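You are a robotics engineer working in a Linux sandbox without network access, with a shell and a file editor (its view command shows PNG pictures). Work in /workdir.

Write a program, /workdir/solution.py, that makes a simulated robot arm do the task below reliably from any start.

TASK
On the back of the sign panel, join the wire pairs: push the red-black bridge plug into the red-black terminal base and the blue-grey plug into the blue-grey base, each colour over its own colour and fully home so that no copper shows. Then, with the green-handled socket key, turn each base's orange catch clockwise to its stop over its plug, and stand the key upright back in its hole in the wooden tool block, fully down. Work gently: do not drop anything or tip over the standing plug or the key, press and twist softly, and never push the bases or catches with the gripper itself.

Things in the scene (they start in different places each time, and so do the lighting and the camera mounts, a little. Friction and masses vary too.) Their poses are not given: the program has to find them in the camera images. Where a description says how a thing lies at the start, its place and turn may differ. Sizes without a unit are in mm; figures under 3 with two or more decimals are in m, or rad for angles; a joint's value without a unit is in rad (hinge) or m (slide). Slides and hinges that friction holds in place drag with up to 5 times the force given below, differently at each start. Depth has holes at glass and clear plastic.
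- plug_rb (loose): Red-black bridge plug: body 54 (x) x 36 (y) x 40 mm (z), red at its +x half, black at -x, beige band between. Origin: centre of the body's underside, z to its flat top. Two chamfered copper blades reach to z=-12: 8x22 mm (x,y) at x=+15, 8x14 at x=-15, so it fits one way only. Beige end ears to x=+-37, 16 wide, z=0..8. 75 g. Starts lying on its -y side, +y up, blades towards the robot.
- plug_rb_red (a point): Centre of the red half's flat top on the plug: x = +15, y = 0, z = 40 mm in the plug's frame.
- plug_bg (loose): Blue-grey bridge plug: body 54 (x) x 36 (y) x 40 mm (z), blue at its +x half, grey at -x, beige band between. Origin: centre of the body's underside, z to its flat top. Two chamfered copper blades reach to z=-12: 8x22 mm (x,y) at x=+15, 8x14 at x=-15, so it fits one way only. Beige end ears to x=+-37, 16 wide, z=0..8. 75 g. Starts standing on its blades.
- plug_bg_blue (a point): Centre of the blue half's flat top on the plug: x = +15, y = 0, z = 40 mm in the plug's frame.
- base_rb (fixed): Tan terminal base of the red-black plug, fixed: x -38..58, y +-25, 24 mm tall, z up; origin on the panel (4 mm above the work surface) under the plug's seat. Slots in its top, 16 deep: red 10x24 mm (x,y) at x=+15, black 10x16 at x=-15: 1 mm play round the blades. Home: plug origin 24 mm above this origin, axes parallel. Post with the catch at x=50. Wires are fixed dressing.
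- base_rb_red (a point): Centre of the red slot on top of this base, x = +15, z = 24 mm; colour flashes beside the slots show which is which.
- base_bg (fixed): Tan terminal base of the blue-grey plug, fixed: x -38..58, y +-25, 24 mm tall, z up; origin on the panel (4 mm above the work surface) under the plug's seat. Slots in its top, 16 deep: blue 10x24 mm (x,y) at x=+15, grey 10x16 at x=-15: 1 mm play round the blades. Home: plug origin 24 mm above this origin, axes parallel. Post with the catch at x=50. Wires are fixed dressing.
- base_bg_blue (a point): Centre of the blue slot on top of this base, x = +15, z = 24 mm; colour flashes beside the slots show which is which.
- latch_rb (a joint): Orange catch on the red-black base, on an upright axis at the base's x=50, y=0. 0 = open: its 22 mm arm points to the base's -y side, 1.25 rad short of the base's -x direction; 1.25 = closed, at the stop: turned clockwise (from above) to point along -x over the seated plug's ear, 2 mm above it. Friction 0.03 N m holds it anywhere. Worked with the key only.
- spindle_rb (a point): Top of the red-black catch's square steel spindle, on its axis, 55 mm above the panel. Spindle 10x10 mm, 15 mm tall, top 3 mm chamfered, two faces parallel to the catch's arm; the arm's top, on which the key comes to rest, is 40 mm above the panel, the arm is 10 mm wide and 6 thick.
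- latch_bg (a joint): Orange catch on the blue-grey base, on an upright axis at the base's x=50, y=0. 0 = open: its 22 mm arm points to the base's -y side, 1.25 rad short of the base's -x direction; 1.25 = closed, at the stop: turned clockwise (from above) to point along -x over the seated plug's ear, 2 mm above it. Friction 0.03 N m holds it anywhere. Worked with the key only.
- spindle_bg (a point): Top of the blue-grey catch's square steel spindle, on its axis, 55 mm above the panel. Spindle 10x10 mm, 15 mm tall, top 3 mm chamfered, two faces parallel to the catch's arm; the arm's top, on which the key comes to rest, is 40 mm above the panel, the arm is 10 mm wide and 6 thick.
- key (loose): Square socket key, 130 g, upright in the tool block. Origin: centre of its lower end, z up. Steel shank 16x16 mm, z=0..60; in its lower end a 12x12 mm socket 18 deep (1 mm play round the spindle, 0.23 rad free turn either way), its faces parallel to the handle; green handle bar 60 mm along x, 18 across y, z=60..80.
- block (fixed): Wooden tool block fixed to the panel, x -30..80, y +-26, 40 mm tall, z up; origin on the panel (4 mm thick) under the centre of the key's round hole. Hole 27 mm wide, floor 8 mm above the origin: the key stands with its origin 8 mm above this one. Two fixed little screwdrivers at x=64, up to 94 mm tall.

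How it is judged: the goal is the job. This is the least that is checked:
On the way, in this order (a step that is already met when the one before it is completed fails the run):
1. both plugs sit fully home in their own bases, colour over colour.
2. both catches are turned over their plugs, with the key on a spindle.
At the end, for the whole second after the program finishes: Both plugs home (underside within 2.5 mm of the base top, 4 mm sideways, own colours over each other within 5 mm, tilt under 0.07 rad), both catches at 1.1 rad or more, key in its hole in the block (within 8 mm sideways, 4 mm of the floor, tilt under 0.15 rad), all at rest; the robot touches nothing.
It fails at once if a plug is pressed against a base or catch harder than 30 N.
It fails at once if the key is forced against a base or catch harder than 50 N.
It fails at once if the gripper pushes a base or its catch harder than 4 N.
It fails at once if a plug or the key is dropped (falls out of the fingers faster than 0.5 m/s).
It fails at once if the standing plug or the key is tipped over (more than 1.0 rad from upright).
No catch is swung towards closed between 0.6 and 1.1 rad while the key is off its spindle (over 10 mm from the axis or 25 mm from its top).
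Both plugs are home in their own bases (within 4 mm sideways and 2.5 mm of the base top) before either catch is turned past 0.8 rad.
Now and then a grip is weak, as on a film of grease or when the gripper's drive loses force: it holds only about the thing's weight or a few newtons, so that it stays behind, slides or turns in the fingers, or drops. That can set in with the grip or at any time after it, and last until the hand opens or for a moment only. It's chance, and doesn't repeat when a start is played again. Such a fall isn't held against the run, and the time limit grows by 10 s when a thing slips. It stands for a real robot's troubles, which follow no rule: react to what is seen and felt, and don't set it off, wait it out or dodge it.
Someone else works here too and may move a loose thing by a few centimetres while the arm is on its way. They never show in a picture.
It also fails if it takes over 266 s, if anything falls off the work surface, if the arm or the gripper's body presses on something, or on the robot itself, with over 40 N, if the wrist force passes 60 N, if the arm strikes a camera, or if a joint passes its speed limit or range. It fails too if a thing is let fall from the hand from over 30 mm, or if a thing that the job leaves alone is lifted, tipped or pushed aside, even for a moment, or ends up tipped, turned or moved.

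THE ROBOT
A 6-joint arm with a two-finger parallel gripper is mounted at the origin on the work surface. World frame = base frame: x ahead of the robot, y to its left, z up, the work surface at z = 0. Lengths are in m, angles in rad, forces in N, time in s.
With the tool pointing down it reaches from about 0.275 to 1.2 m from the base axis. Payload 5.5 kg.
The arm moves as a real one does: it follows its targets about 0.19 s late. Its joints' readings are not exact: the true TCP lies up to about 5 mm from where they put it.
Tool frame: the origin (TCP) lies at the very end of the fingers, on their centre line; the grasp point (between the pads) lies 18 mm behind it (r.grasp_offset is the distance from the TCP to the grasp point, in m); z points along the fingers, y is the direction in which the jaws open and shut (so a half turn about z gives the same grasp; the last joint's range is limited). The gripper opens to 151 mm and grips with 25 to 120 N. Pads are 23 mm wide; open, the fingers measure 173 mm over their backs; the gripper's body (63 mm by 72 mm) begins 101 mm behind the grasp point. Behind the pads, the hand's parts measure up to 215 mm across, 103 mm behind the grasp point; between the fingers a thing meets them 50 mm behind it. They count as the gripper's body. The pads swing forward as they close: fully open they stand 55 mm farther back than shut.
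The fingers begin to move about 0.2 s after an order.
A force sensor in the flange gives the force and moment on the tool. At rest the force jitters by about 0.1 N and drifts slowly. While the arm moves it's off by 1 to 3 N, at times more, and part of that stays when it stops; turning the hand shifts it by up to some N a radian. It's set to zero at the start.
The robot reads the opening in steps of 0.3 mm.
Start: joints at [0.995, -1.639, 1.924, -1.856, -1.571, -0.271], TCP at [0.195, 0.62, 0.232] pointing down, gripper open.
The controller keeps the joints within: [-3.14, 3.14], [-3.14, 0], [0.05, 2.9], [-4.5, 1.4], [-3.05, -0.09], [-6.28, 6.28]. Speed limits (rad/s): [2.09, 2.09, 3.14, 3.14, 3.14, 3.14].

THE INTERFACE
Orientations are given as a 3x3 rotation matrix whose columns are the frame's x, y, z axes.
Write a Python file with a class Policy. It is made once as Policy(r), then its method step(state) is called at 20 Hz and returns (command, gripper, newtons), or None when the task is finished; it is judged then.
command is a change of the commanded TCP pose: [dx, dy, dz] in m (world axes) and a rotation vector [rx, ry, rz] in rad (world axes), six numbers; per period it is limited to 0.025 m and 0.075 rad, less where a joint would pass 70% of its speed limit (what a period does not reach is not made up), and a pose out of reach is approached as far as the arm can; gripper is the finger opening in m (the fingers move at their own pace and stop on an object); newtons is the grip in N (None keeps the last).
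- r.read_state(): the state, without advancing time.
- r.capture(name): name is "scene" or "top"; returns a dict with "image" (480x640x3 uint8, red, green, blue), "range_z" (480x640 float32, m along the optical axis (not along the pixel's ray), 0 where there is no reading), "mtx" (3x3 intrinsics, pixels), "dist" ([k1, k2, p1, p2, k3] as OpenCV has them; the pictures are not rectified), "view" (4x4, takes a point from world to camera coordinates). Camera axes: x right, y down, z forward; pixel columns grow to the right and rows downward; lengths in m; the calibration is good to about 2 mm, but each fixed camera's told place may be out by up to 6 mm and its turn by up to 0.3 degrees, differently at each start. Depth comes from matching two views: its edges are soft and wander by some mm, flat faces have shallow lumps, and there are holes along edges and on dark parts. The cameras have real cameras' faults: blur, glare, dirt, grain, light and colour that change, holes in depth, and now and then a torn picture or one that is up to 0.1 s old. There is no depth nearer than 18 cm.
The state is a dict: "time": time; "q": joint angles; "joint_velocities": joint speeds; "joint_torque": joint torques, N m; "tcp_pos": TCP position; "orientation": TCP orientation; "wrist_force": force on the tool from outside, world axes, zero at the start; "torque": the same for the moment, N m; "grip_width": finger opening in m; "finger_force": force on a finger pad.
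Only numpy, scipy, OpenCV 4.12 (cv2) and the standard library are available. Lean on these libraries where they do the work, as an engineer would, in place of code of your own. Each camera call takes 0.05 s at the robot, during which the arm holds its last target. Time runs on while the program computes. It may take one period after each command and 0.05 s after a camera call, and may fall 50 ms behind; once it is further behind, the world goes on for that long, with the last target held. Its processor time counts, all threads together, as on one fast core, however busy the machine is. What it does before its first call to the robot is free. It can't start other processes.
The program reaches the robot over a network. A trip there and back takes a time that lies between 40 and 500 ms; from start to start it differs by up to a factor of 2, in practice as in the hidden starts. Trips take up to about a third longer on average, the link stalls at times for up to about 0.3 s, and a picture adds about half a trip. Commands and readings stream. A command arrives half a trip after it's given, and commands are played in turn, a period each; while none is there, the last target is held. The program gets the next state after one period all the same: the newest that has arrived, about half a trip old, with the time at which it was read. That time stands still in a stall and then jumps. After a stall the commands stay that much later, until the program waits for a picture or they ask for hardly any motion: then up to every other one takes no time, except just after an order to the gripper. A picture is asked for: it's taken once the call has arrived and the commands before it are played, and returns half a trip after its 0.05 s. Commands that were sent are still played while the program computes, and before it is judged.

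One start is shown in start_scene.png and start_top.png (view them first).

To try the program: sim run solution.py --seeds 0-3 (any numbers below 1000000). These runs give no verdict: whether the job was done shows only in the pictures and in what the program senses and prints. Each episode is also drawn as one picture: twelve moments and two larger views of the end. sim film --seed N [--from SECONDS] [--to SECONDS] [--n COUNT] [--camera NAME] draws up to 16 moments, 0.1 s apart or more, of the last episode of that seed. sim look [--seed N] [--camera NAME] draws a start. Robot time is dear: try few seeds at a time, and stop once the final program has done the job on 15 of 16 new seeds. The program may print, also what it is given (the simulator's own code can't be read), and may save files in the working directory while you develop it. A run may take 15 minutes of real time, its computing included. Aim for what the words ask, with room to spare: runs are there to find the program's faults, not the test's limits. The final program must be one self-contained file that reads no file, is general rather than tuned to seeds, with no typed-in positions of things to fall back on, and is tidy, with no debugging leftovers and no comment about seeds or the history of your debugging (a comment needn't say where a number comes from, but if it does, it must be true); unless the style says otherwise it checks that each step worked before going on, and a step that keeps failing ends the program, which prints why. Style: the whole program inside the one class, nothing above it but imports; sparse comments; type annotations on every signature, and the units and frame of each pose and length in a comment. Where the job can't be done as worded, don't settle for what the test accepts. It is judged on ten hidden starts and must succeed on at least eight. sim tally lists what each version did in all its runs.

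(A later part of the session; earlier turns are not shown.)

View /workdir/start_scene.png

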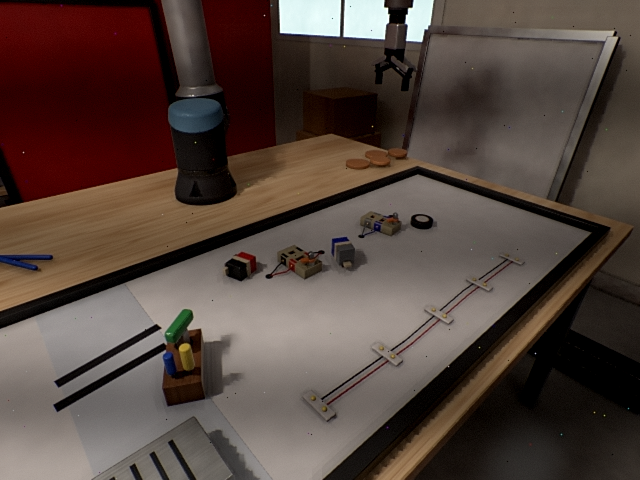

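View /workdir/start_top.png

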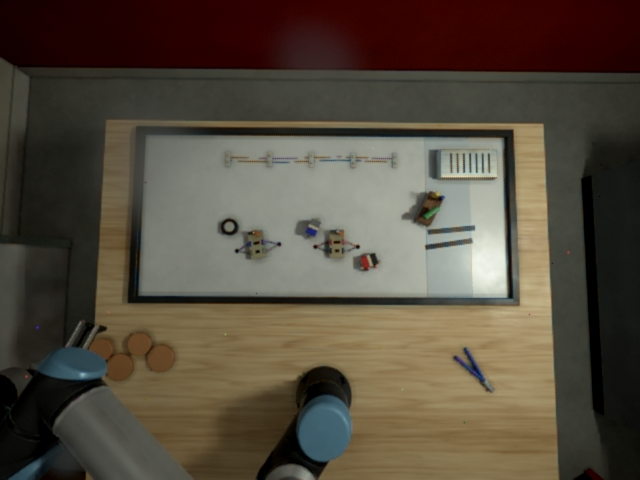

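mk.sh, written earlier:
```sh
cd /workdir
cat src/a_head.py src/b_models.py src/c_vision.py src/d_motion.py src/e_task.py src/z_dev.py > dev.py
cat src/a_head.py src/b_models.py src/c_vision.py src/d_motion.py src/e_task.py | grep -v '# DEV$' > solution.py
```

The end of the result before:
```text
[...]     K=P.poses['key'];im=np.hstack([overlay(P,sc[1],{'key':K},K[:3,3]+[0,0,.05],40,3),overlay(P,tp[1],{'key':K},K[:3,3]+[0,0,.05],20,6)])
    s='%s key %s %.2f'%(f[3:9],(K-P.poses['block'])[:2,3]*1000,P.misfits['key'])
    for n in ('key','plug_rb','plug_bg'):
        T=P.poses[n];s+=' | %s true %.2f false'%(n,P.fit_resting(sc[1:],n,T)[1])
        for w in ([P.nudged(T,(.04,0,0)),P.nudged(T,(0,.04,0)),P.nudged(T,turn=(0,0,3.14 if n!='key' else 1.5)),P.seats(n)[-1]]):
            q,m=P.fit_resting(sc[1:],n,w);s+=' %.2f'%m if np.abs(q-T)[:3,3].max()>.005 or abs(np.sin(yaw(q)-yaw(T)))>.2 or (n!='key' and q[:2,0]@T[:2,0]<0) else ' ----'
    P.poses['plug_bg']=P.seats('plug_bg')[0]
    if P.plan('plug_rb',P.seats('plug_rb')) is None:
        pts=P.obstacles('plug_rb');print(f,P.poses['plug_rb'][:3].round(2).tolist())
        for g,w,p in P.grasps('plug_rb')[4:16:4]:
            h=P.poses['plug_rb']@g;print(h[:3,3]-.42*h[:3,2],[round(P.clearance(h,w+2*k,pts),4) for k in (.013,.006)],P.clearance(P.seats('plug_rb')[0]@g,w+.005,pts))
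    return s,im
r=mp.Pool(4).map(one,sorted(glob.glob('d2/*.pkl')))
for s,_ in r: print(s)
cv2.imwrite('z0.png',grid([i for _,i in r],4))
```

```bash
cd /workdir && sed -i 's/\[-38:\]/[-22:]/' src/z_dev.py && rm e/r_* && sh mk.sh && sed "s/INJECT = \[\]/INJECT = [('key',30)]/" dev.py > inj.py && sim run inj.py --seeds 7 2>&1 | tail -70; awk 'length>120{print FILENAME": "FNR": "length}' solution.py; python3 -m pyflakes solution.py
```

```text
    28.5 load free [  2.701  -3.475  -0.087   2.764   1.259 -15.48 ] 0.153
    30.5 load pin  [-0.265  0.025  0.375  0.172  0.491  2.66 ] 0.163
    30.5 load free [-0.859  0.788  0.005  0.038  1.077 12.105] 0.16
    42.2 lowered -0.377 True [-0.272 -0.02 ] [-2.061 -0.459  8.369] False
    44.5 rise plug_bg [  0.143   0.123   0.475 -17.711   3.198 -11.587] 0.166
    47.1 pads [0.444 2.337] 0.099
    47.1 check plug_rb [0.094 0.299 0.   ] [ 0.    -0.    -0.008] 0.158
    47.1 other plug_rb [ 0.094  0.299 -0.   ] [ 0.     0.    -0.008] 0.158
    51.2 gripped 0.052 62.012 [0.616 0.242 9.981]
    56.0 load pin  [ 0.317  0.095  2.045 -1.788  1.342  1.012] 0.116
    56.0 load free [ 0.087  0.234  1.859 -1.945  1.317  3.026] 0.119
    58.3 load pin  [-0.022  0.087  0.285 -0.168  0.199  0.271] 0.143
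    58.3 load free [-0.105  0.05   0.12  -0.131  0.057  0.433] 0.144
    70.4 lowered -0.182 True [-0.305  0.209] [-2.375  1.546  9.627] False
    72.4 rise plug_rb [ 0.539  0.188  0.274 -4.277 -4.935 -0.029] 0.165
    76.2 pads [-0.992 -0.606] 0.105
    76.2 check key [-0.173  0.406  0.   ] [0.    0.    0.007] 0.132
    80.3 gripped 0.017 8.107 [0.027 0.356 0.798]
    82.2 gripped 0.015 59.947 [-2.696 -0.675  8.888]
    INJECTED drop ('key', 30) 84.1417
    85 s, close catch bg: key slipped out of the fingers
    89.3 relocated key 0 [ 0.488 -0.001  0.873  0.679  0.873  0.    -0.488  0.13   0.     1.     0.001  0.013] 0.162 0.168
    98.2 pads [ 0.828 -1.431] 0.145
    98.2 check key [-0.108  0.168  0.   ] [-0.     0.    -0.004] 0.171
    101.8 gripped 0.057 62.485 [ 0.832 -1.295  6.389]
    103 s, close catch bg: key slipped out of the fingers
    108.7 relocated key 0 [-0.464  0.002  0.886  0.756 -0.886 -0.002 -0.464  0.086  0.001 -1.     0.002  0.013] 0.167 0.173
    116.6 pads [-1.113 -1.127] 0.125
    116.6 check key [-0.114  0.143  0.   ] [-0.     0.    -0.007] 0.177
    120.4 gripped 0.057 62.635 [ 1.079 -0.692  5.087]
    125.4 load pin  [ 0.677  0.59   0.049 -1.216 -0.971 11.579] 0.126
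    125.4 load free [ 0.712  0.563  0.006 -1.681 -1.085 21.818] 0.128
    127.5 load pin  [ 1.141 -1.671  0.869 -1.446  0.551 -6.059] 0.17
    127.5 load free [ -0.263   0.527  -0.034  -2.77    1.707 -12.089] 0.16
    148.5 lowered -1.696 True [-0.151  0.017] [-2.309  0.209  7.213] True
    148.7 rise key [-0.223 -0.144  1.129 -1.841  3.31  -3.322] 0.18
    151.1 rise key [ -0.344  -0.151   0.686  -7.199 -28.228 -13.603] 0.144
    154.8 pads [-1.816  4.102] 0.116
    154.8 check key [-2.065  0.12   0.   ] [ 0.     0.    -0.015] 0.121
    158.3 gripped 0.015 60.066 [-2.851 -0.57   8.289]
    161.4 load pin  [ -0.208  -1.093  -0.322   2.329  -0.365 -15.923] 0.1
    161.4 load free [  0.113  -1.632  -0.052   2.977  -0.1   -29.027] 0.104
    163.3 load pin  [  0.444  -1.095   0.153   1.155   0.221 -12.68 ] 0.122
    163.3 load free [ -0.391   0.104  -0.004   2.122   1.448 -32.665] 0.12
    172.6 lowered -12.332 True [-0.012 -0.62 ] [-0.006 -1.622  6.539] False
    173.5 load pin  [ 2.337 -3.356  0.318  0.07   0.45  -2.77 ] 0.136
    173.5 load free [ -0.003   0.003  -0.008   0.74    2.795 -13.006] 0.124
    176.8 lowered -17.671 True [-0.076  0.007] [-1.341  0.082  4.326] False
    177.8 load pin  [-1.574  2.088  0.     0.523 -0.033 -8.188] 0.13
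    177.8 load free [ -1.58    2.109   0.022   1.102   0.051 -22.672] 0.131
    192.9 lowered -0.42 True [ 0.184 -1.063] [-1.943 -0.406  8.556] False
    202.8 twist 1.595 True 0.119 0.159
    205.4 catch [0.223 0.223 0.22  0.219 0.217 0.216 0.211 0.209 0.206 0.206 0.204]
    207.6 load pin  [-1.777  2.078  0.074  0.237  0.146 18.505] 0.124
    207.6 load free [-1.862  2.187  0.036 -0.227 -0.003 28.987] 0.122
    209.6 load pin  [-0.315  0.241 -0.26  -0.056 -0.258 12.788] 0.129
    209.6 load free [ 0.154 -0.333 -0.027 -0.283 -0.571 23.208] 0.129
    221.1 lowered 0.268 True [ 0.088 -0.112] [-1.891  0.319  8.473] False
    229.7 twist 1.541 True -0.004 0.032
    232.3 catch [0.174 0.172 0.171 0.17  0.17  0.168 0.166 0.163 0.16  0.157 0.156]
    235.5 load pin  [ 2.552 -1.368  0.106 -0.189  0.272 11.284] 0.126
    235.5 load free [ 1.863 -0.291 -0.056 -0.635  0.966 21.053] 0.125
    237.3 load pin  [-0.267  0.648 -0.052 -0.377 -0.038  2.745] 0.119
    237.3 load free [-0.309  0.639 -0.016 -0.456  0.088  5.755] 0.119
    247.0 lowered 0.393 True [-0.326 -0.018] [-3.354 -0.094 10.221] False
    249.1 rise key [-0.1   -0.017  0.114 12.194  5.247  7.663] 0.158
    Done at 249 s
    /workdir/e/r_70785.pkl
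seed 7 drawn, picture: /workdir/pics/film_56_7.png
1 run
solution.py: 275: 123
solution.py: 373: 121
solution.py: 593: 128
solution.py: 843: 121
solution.py: 948: 122
solution.py: 1112: 122
solution.py: 1150: 122
```

```bash
cd /workdir && cat lg.py; python3 lg.py e/r_70785.pkl 166 173 4; python3 lg.py e/r_70785.pkl 179 193 6;  python3 lg.py e/r_70785.pkl 100 103.3 3
```

```text
import pickle,sys,numpy as np
from scipy.spatial.transform import Rotation as R
np.set_printoptions(precision=2,suppress=True,linewidth=220)
log,shots=pickle.load(open(sys.argv[1],'rb'))
if len(sys.argv)==2:
    last=None
    for l in log:
        if l['what']!=last: print('%.1f %s'%(l['time'],l['what']),end=' | ');last=l['what']
else:
    a,b,k=map(float,sys.argv[2:5])
    for l in [l for l in log if a<=l['time']<=b][::int(k)]:
        T=l['target'];print('%.2f'%l['time'],l['what'].split('/')[-1],l['tcp_pos']*1000,(T[:3,3]-l['tcp_pos'])*1000,'F',l['wrist_force']-l['zero'],'q6 %.3f lead %.4f Tz %.3f j %.3f w %.1f ff %.0f'%(l['q'][5],R.from_matrix(T[:3,:3]@l['orientation'].T).as_rotvec()[2],l['torque'][2],l['joint_torque'][5],l['grip_width']*1000,l['finger_force']))
166.04 lower [700.51  50.87 121.19] [ 0.12 -0.03 -0.6 ] F [-0.05  0.26  0.22] q6 -1.668 lead -0.0000 Tz 0.010 j 0.001 w 14.4 ff 61
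166.23 lower [700.51  50.87 120.84] [ 0.12 -0.02 -0.6 ] F [-0.2   0.1   0.14] q6 -1.668 lead 0.0000 Tz 0.012 j -0.001 w 14.4 ff 61
166.43 lower [700.51  50.86 120.5 ] [ 0.11 -0.02 -0.6 ] F [-0.01  0.29  0.56] q6 -1.668 lead 0.0000 Tz 0.002 j -0.004 w 14.4 ff 61
166.63 lower [700.54  50.85 120.18] [ 0.09  0.   -0.6 ] F [-0.06 -0.25  0.69] q6 -1.668 lead 0.0000 Tz 0.004 j -0.002 w 14.4 ff 61
166.84 lower [700.57  50.81 119.88] [ 0.06  0.04 -0.6 ] F [-0.17 -0.53  1.13] q6 -1.668 lead 0.0000 Tz -0.001 j 0.000 w 14.4 ff 61
167.03 lower [700.61  50.77 119.62] [ 0.01  0.07 -0.6 ] F [-0.11 -0.71  1.55] q6 -1.668 lead 0.0000 Tz -0.000 j 0.004 w 14.4 ff 61
167.24 lower [700.66  50.73 119.36] [-0.03  0.11 -0.6 ] F [-0.38 -0.96  2.  ] q6 -1.668 lead 0.0000 Tz 0.000 j -0.004 w 14.4 ff 61
167.43 lower [700.71  50.69 119.16] [-0.08  0.14 -0.6 ] F [-0.17 -1.15  2.71] q6 -1.668 lead 0.0000 Tz -0.003 j -0.010 w 14.4 ff 61
167.63 lower [700.76  50.65 118.98] [-0.14  0.17 -0.6 ] F [-0.21 -1.38  3.19] q6 -1.668 lead 0.0001 Tz -0.001 j -0.007 w 14.4 ff 61
167.83 lower [700.8   50.61 118.82] [-0.18  0.19 -0.6 ] F [-0.08 -1.37  3.76] q6 -1.668 lead 0.0001 Tz 0.001 j -0.003 w 14.4 ff 61
168.04 lower [700.85  50.58 118.67] [-0.23  0.21 -0.59] F [-0.29 -1.66  4.15] q6 -1.668 lead 0.0001 Tz -0.008 j -0.005 w 14.4 ff 61
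168.24 lower [700.89  50.54 118.56] [-0.27  0.24 -0.53] F [-0.12 -1.47  4.68] q6 -1.668 lead 0.0001 Tz -0.001 j -0.013 w 14.4 ff 61
168.43 lower [700.91  50.51 118.47] [-0.3   0.24 -0.51] F [-0.15 -1.94  4.57] q6 -1.668 lead 0.0001 Tz -0.004 j -0.005 w 14.4 ff 61
168.63 lower [700.93  50.48 118.42] [-0.32  0.24 -0.51] F [-0.27 -1.73  4.97] q6 -1.668 lead 0.0001 Tz -0.009 j -0.010 w 14.4 ff 61
168.84 lower [700.94  50.46 118.36] [-0.33  0.25 -0.52] F [-0.06 -1.53  5.11] q6 -1.668 lead 0.0001 Tz -0.008 j -0.006 w 14.4 ff 61
169.04 lower [700.95  50.43 118.32] [-0.34  0.25 -0.53] F [ 0.12 -2.    5.05] q6 -1.668 lead 0.0001 Tz -0.007 j -0.003 w 14.4 ff 61
169.24 lower [700.96  50.4  118.27] [-0.35  0.25 -0.55] F [-0.17 -1.66  4.91] q6 -1.668 lead 0.0001 Tz -0.007 j -0.011 w 14.4 ff 61
169.44 lower [700.97  50.37 118.22] [-0.36  0.26 -0.56] F [-0.   -1.63  5.35] q6 -1.668 lead 0.0001 Tz -0.004 j 0.005 w 14.4 ff 61
169.63 lower [700.99  50.34 118.17] [-0.38  0.26 -0.57] F [ 0.13 -1.76  5.15] q6 -1.668 lead 0.0001 Tz -0.006 j -0.013 w 14.4 ff 61
169.84 lower [700.99  50.31 118.12] [-0.39  0.27 -0.57] F [-0.27 -1.79  5.72] q6 -1.668 lead 0.0001 Tz -0.009 j -0.015 w 14.4 ff 61
170.04 lower [701.01  50.29 118.08] [-0.4   0.27 -0.58] F [-0.12 -2.05  5.39] q6 -1.668 lead 0.0001 Tz -0.007 j -0.004 w 14.4 ff 61
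170.24 lower [701.01  50.26 118.02] [-0.41  0.27 -0.58] F [-0.03 -1.92  5.37] q6 -1.668 lead 0.0001 Tz -0.005 j -0.010 w 14.4 ff 61
170.43 lower [701.03  50.24 117.99] [-0.42  0.26 -0.6 ] F [ 0.13 -2.05  5.37] q6 -1.668 lead 0.0001 Tz -0.007 j -0.007 w 14.4 ff 61
170.64 lower [701.04  50.2  117.95] [-0.44  0.27 -0.6 ] F [-0.26 -1.7   5.92] q6 -1.668 lead 0.0001 Tz -0.010 j -0.009 w 14.4 ff 61
170.84 lower [701.06  50.17 117.91] [-0.45  0.27 -0.6 ] F [ 0.12 -2.04  5.65] q6 -1.668 lead 0.0001 Tz -0.010 j -0.002 w 14.4 ff 61
171.04 lower [701.06  50.14 117.86] [-0.45  0.28 -0.59] F [ 0.21 -1.98  5.68] q6 -1.668 lead 0.0001 Tz -0.013 j -0.012 w 14.4 ff 61
171.24 lower [701.07  50.12 117.84] [-0.46  0.28 -0.6 ] F [-0.04 -1.87  5.93] q6 -1.668 lead 0.0001 Tz -0.012 j -0.013 w 14.4 ff 61
171.43 lower [701.07  50.1  117.8 ] [-0.47  0.27 -0.6 ] F [ 0.08 -2.03  5.72] q6 -1.668 lead 0.0001 Tz -0.010 j -0.010 w 14.4 ff 61
171.64 lower [701.09  50.07 117.79] [-0.48  0.27 -0.6 ] F [ 0.07 -1.95  5.88] q6 -1.668 lead 0.0001 Tz -0.015 j -0.011 w 14.4 ff 61
171.84 lower [701.09  50.04 117.74] [-0.48  0.27 -0.6 ] F [ 0.27 -1.81  5.9 ] q6 -1.668 lead 0.0001 Tz -0.005 j -0.005 w 14.4 ff 61
172.03 lower [701.09  50.02 117.74] [-0.48  0.26 -0.61] F [ 0.09 -1.75  5.78] q6 -1.668 lead 0.0001 Tz -0.008 j -0.012 w 14.4 ff 61
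172.24 lower [701.11  49.99 117.71] [-0.49  0.27 -0.6 ] F [ 0.05 -1.79  6.34] q6 -1.668 lead 0.0001 Tz -0.009 j -0.008 w 14.4 ff 61
172.44 lower [701.11  49.98 117.7 ] [-0.5   0.26 -0.6 ] F [ 0.06 -1.66  6.28] q6 -1.668 lead 0.0001 Tz -0.012 j -0.013 w 14.4 ff 61
172.63 relax [701.12  49.96 117.7 ] [ 0.1  -0.01  0.08] F [-0.09 -1.63  6.52] q6 -1.668 lead 0.0001 Tz -0.005 j -0.010 w 14.4 ff 61
172.84 glide [701.12  49.93 117.68] [ 0.12 -0.    1.87] F [ 0.07 -1.8   6.35] q6 -1.668 lead 0.0001 Tz -0.011 j -0.001 w 14.4 ff 61
179.04 settle [699.67  51.89 125.16] [ 1.51 -2.34 -2.44] F [ 1.87  0.85 -5.27] q6 -1.670 lead -0.0000 Tz -0.001 j 0.003 w 14.4 ff 61
179.33 settle [700.95  49.71 123.41] [ 0.22 -0.16 -0.68] F [ 1.51  1.28 -5.08] q6 -1.675 lead 0.0000 Tz -0.002 j 0.035 w 14.4 ff 61
179.63 tare [701.05  49.57 122.63] [ 0.13 -0.03  0.09] F [ 1.32  0.85 -5.2 ] q6 -1.676 lead 0.0000 Tz 0.001 j 0.007 w 14.4 ff 61
179.94 lower [701.06  49.56 122.6 ] [ 0.12 -0.02 -0.6 ] F [ 0.09  0.07 -0.07] q6 -1.676 lead 0.0000 Tz 0.009 j 0.002 w 14.4 ff 61
180.23 lower [701.06  49.56 122.06] [ 0.12 -0.02 -0.6 ] F [-0.12 -0.01  0.31] q6 -1.676 lead -0.0000 Tz 0.003 j -0.008 w 14.4 ff 61
180.54 lower [701.06  49.57 121.55] [ 0.12 -0.02 -0.6 ] F [-0.37 -0.03  0.44] q6 -1.676 lead -0.0000 Tz 0.003 j -0.005 w 14.4 ff 61
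180.83 lower [701.06  49.56 121.04] [ 0.12 -0.01 -0.6 ] F [-0.2   0.16  0.19] q6 -1.676 lead 0.0000 Tz 0.001 j -0.002 w 14.4 ff 61
181.14 lower [701.06  49.56 120.49] [ 0.12 -0.02 -0.6 ] F [-0.07 -0.05  0.36] q6 -1.676 lead 0.0000 Tz 0.008 j 0.002 w 14.4 ff 61
181.44 lower [701.06  49.56 119.96] [ 0.12 -0.02 -0.6 ] F [-0.07 -0.27  0.36] q6 -1.676 lead 0.0000 Tz 0.007 j 0.002 w 14.4 ff 61
181.73 lower [701.08  49.55 119.47] [ 0.1  -0.01 -0.6 ] F [-0.11 -0.49  0.6 ] q6 -1.676 lead 0.0000 Tz 0.002 j 0.002 w 14.4 ff 61
182.04 lower [701.14  49.49 119.01] [ 0.04  0.05 -0.6 ] F [-0.29 -0.55  1.09] q6 -1.676 lead 0.0000 Tz 0.002 j -0.001 w 14.4 ff 61
182.33 lower [701.2   49.44 118.63] [-0.02  0.1  -0.6 ] F [-0.26 -1.03  1.79] q6 -1.676 lead 0.0000 Tz -0.000 j -0.000 w 14.4 ff 61
182.64 lower [701.27  49.37 118.29] [-0.1   0.14 -0.6 ] F [-0.01 -1.69  2.84] q6 -1.676 lead 0.0001 Tz 0.006 j 0.002 w 14.4 ff 61
182.94 lower [701.34  49.29 118.03] [-0.17  0.18 -0.6 ] F [-0.35 -1.95  3.57] q6 -1.676 lead 0.0001 Tz 0.004 j 0.002 w 14.4 ff 61
183.24 lower [701.39  49.23 117.8 ] [-0.23  0.21 -0.57] F [-0.3  -1.71  4.4 ] q6 -1.676 lead 0.0001 Tz 0.005 j -0.003 w 14.4 ff 61
183.53 lower [701.45  49.18 117.68] [-0.3   0.22 -0.53] F [-0.94 -1.79  5.63] q6 -1.676 lead 0.0001 Tz 0.009 j -0.010 w 14.4 ff 61
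183.84 lower [701.47  49.15 117.62] [-0.34  0.21 -0.54] F [-0.91 -1.69  6.46] q6 -1.676 lead 0.0001 Tz 0.001 j -0.001 w 14.4 ff 61
184.13 lower [701.43  49.11 117.46] [-0.31  0.22 -0.47] F [-0.23 -1.67  4.92] q6 -1.676 lead 0.0001 Tz -0.008 j -0.006 w 14.4 ff 61
184.44 lower [701.44  49.09 117.41] [-0.32  0.21 -0.51] F [-0.27 -1.61  5.53] q6 -1.676 lead 0.0001 Tz 0.001 j -0.015 w 14.4 ff 61
184.73 lower [701.45  49.06 117.35] [-0.34  0.2  -0.53] F [-0.58 -1.74  5.72] q6 -1.676 lead 0.0001 Tz 0.005 j -0.009 w 14.4 ff 61
185.04 lower [701.46  49.03 117.29] [-0.36  0.2  -0.55] F [-0.75 -1.46  5.97] q6 -1.676 lead 0.0001 Tz 0.001 j -0.011 w 14.4 ff 61
185.34 lower [701.46  49.01 117.23] [-0.37  0.2  -0.55] F [-0.32 -1.32  5.95] q6 -1.676 lead 0.0001 Tz -0.002 j -0.010 w 14.4 ff 61
185.64 lower [701.47  48.99 117.18] [-0.39  0.21 -0.57] F [-0.16 -1.31  6.38] q6 -1.676 lead 0.0001 Tz -0.006 j -0.011 w 14.4 ff 61
185.94 lower [701.33  48.92 116.85] [-0.24  0.25 -0.59] F [ 1.29 -2.32  1.77] q6 -1.676 lead 0.0001 Tz -0.027 j -0.014 w 14.4 ff 61
186.24 lower [701.33  48.88 116.68] [-0.21  0.23 -0.6 ] F [ 1.29 -2.21  1.75] q6 -1.676 lead 0.0001 Tz -0.031 j -0.015 w 14.4 ff 61
186.53 lower [701.35  48.84 116.38] [-0.2   0.21 -0.6 ] F [ 1.32 -2.34  1.55] q6 -1.676 lead 0.0001 Tz -0.033 j -0.012 w 14.4 ff 61
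186.83 lower [701.38  48.79 116.08] [-0.2   0.21 -0.6 ] F [ 1.3  -2.05  1.79] q6 -1.676 lead 0.0001 Tz -0.031 j -0.013 w 14.4 ff 61
187.13 lower [701.39  48.75 115.78] [-0.19  0.21 -0.6 ] F [ 0.97 -1.82  1.92] q6 -1.677 lead 0.0001 Tz -0.026 j -0.015 w 14.4 ff 61
187.44 lower [701.42  48.71 115.48] [-0.19  0.2  -0.6 ] F [ 1.   -1.81  1.67] q6 -1.677 lead 0.0001 Tz -0.033 j -0.011 w 14.4 ff 61
187.74 lower [701.43  48.68 115.17] [-0.18  0.2  -1.54] F [ 1.14 -1.71  1.37] q6 -1.677 lead 0.0001 Tz -0.031 j -0.013 w 14.4 ff 61
188.04 lower [701.46  48.65 114.67] [-0.19  0.2  -3.05] F [ 1.   -1.34  1.74] q6 -1.677 lead 0.0001 Tz -0.022 j -0.008 w 14.4 ff 61
188.33 lower [701.47  48.62 112.77] [-0.18  0.19 -1.15] F [ 0.82 -1.57  1.89] q6 -1.677 lead 0.0001 Tz -0.030 j 0.002 w 14.4 ff 61
188.64 lower [701.48  48.59 111.83] [-0.16  0.17 -0.6 ] F [ 1.1  -1.81  1.8 ] q6 -1.677 lead 0.0001 Tz -0.031 j -0.009 w 14.4 ff 61
188.94 lower [701.49  48.57 111.51] [-0.15  0.16 -2.3 ] F [ 1.2  -1.97  1.42] q6 -1.677 lead 0.0001 Tz -0.033 j -0.013 w 14.4 ff 61
189.24 lower [701.49  48.54 109.68] [-0.13  0.15 -1.46] F [ 1.   -1.91  1.57] q6 -1.677 lead 0.0001 Tz -0.019 j -0.009 w 14.4 ff 61
189.53 lower [701.5   48.52 108.49] [-0.12  0.14 -0.6 ] F [ 0.86 -1.76  1.73] q6 -1.677 lead 0.0001 Tz -0.017 j -0.006 w 14.4 ff 61
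189.84 lower [701.52  48.49 108.21] [-0.12  0.14 -0.6 ] F [ 0.94 -1.2   1.36] q6 -1.677 lead 0.0001 Tz -0.024 j -0.013 w 14.4 ff 61
190.14 lower [701.53  48.47 107.85] [-0.11  0.14 -0.6 ] F [ 0.67 -1.4   1.42] q6 -1.677 lead 0.0001 Tz -0.022 j -0.005 w 14.4 ff 61
190.44 lower [701.53  48.46 107.47] [-0.11  0.13 -0.6 ] F [ 0.62 -1.08  1.27] q6 -1.677 lead 0.0001 Tz -0.016 j -0.009 w 14.4 ff 61
190.74 lower [701.54  48.44 107.1 ] [-0.1   0.13 -0.6 ] F [ 0.84 -1.32  1.22] q6 -1.677 lead 0.0001 Tz -0.025 j -0.008 w 14.4 ff 61
191.03 lower [701.54  48.43 106.73] [-0.09  0.13 -0.6 ] F [ 0.93 -0.95  1.26] q6 -1.677 lead 0.0001 Tz -0.023 j -0.015 w 14.4 ff 61
191.34 lower [701.55  48.42 106.35] [-0.1   0.13 -0.6 ] F [ 0.92 -1.2   1.61] q6 -1.677 lead 0.0001 Tz -0.016 j -0.002 w 14.4 ff 61
191.64 lower [701.55  48.41 105.96] [-0.09  0.12 -0.6 ] F [ 0.76 -0.6   1.77] q6 -1.677 lead 0.0001 Tz -0.022 j -0.010 w 14.4 ff 61
191.93 lower [701.66  48.38 105.77] [-0.2   0.14 -0.59] F [-0.62 -0.81  4.8 ] q6 -1.677 lead 0.0001 Tz -0.016 j -0.010 w 14.4 ff 61
192.23 lower [701.76  48.35 105.68] [-0.32  0.16 -0.56] F [-1.58 -0.77  7.35] q6 -1.677 lead 0.0000 Tz 0.018 j -0.015 w 14.4 ff 62
192.54 lower [701.79  48.34 105.65] [-0.38  0.15 -0.57] F [-1.75 -0.26  8.22] q6 -1.677 lead 0.0000 Tz 0.011 j -0.005 w 14.4 ff 62
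192.84 lower [701.78  48.33 105.64] [-0.41  0.15 -0.58] F [-1.91 -0.54  8.47] q6 -1.677 lead 0.0000 Tz 0.019 j -0.009 w 14.4 ff 62
100.04 settle [735.18 104.7   16.34] [ 0.12 -0.01 -3.64] F [-0.09 -1.17 -2.73] q6 0.215 lead 0.0000 Tz 0.030 j -0.004 w 71.9 ff 0
100.20 settle [735.2  104.7   13.37] [ 0.09 -0.01 -0.67] F [-0.07 -0.89 -2.92] q6 0.215 lead 0.0000 Tz 0.027 j -0.004 w 71.9 ff 0
100.35 tare [735.26 104.69  12.83] [ 0.03 -0.01 -0.12] F [-0.18 -0.75 -2.76] q6 0.215 lead 0.0000 Tz 0.027 j -0.002 w 71.9 ff 0
100.49 tare [735.29 104.69  12.73] [ 0.01 -0.   -0.03] F [-0.35 -0.53 -2.72] q6 0.215 lead 0.0000 Tz 0.031 j -0.001 w 71.9 ff 0
100.65 squeeze [735.29 104.69  12.7 ] [ 0.01 -0.   -0.  ] F [ 0.02  0.18 -0.11] q6 0.215 lead -0.0000 Tz 0.026 j -0.001 w 71.9 ff 0
100.80 squeeze [735.29 104.69  12.7 ] [ 0.01 -0.   -0.  ] F [-0.02  0.15  0.17] q6 0.215 lead 0.0000 Tz 0.031 j -0.001 w 71.9 ff 0
100.94 squeeze [735.28 104.69  12.7 ] [ 0.01 -0.    0.  ] F [ 0.15  0.03 -0.02] q6 0.215 lead -0.0000 Tz 0.029 j 0.001 w 71.9 ff 0
101.10 squeeze [735.29 104.68  12.7 ] [0. 0. 0.] F [-0.01  0.36 -0.08] q6 0.215 lead 0.0000 Tz 0.033 j -0.005 w 66.5 ff 0
101.24 squeeze [735.29 104.69  12.71] [ 0.    0.   -0.01] F [-0.27 -0.04 -0.15] q6 0.215 lead 0.0000 Tz 0.025 j 0.000 w 63.2 ff 0
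101.39 fingers [735.28 104.69  12.7 ] [ 0.01 -0.    0.  ] F [-0.09 -0.18 -0.05] q6 0.215 lead 0.0000 Tz -0.002 j -0.007 w 60.5 ff 0
101.54 fingers [735.42 104.65  12.92] [-0.13  0.04 -0.22] F [ 2.37 -1.62  8.79] q6 0.215 lead 0.0001 Tz 0.101 j -0.000 w 58.5 ff 39
101.69 fingers [735.54 104.6   13.12] [-0.25  0.09 -0.42] F [ 0.89 -1.08  6.31] q6 0.215 lead 0.0001 Tz 0.168 j -0.008 w 57.5 ff 62
101.85 relax [735.54 104.6   13.13] [ 0.    0.   -0.03] F [ 0.89 -0.99  6.12] q6 0.215 lead 0.0001 Tz 0.173 j -0.008 w 57.5 ff 62
101.99 glide [735.55 104.6   13.13] [-0.01  0.    8.6 ] F [ 0.66 -1.27  6.29] q6 0.215 lead 0.0001 Tz 0.173 j -0.009 w 57.5 ff 62
102.15 glide [735.55 104.59  13.22] [-0.    0.01 25.8 ] F [ 0.1  -0.49  2.87] q6 0.215 lead 0.0001 Tz 0.105 j -0.002 w 57.5 ff 63
102.29 glide [735.33 104.62  15.58] [ 0.22 -0.02 36.39] F [-0.06 -0.66 -1.93] q6 0.215 lead 0.0000 Tz 0.032 j -0.004 w 57.5 ff 64
102.45 glide [735.39 104.61  27.63] [ 0.16 -0.01 26.9 ] F [ 0.3  -0.86 -1.25] q6 0.215 lead -0.0000 Tz 0.036 j 0.003 w 57.5 ff 64
102.59 glide [735.64 104.57  41.8 ] [-0.09  0.03 31.22] F [-0.08 -0.05 -0.34] q6 0.215 lead -0.0000 Tz 0.035 j 0.001 w 57.5 ff 64
102.75 glide [735.71 104.56  50.97] [-0.16  0.04 53.78] F [-0.31 -0.71 -1.08] q6 0.215 lead -0.0000 Tz 0.029 j 0.003 w 57.5 ff 64
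102.90 glide [735.32 104.62  60.74] [ 0.23 -0.02 78.67] F [-0.12  0.56 -1.66] q6 0.215 lead -0.0000 Tz 0.024 j -0.004 w 57.5 ff 64
103.04 glide [735.41 104.6   81.8 ] [ 0.13 -0.   84.88] F [-0.71  0.02 -2.45] q6 0.215 lead -0.0000 Tz 0.039 j 0.002 w 57.5 ff 64
103.20 glide [735.71 104.56 114.94] [-1.38  1.24 61.44] F [ 0.51  1.01 -1.98] q6 0.215 lead 0.0021 Tz 0.032 j -0.000 w 58.8 ff 13
```

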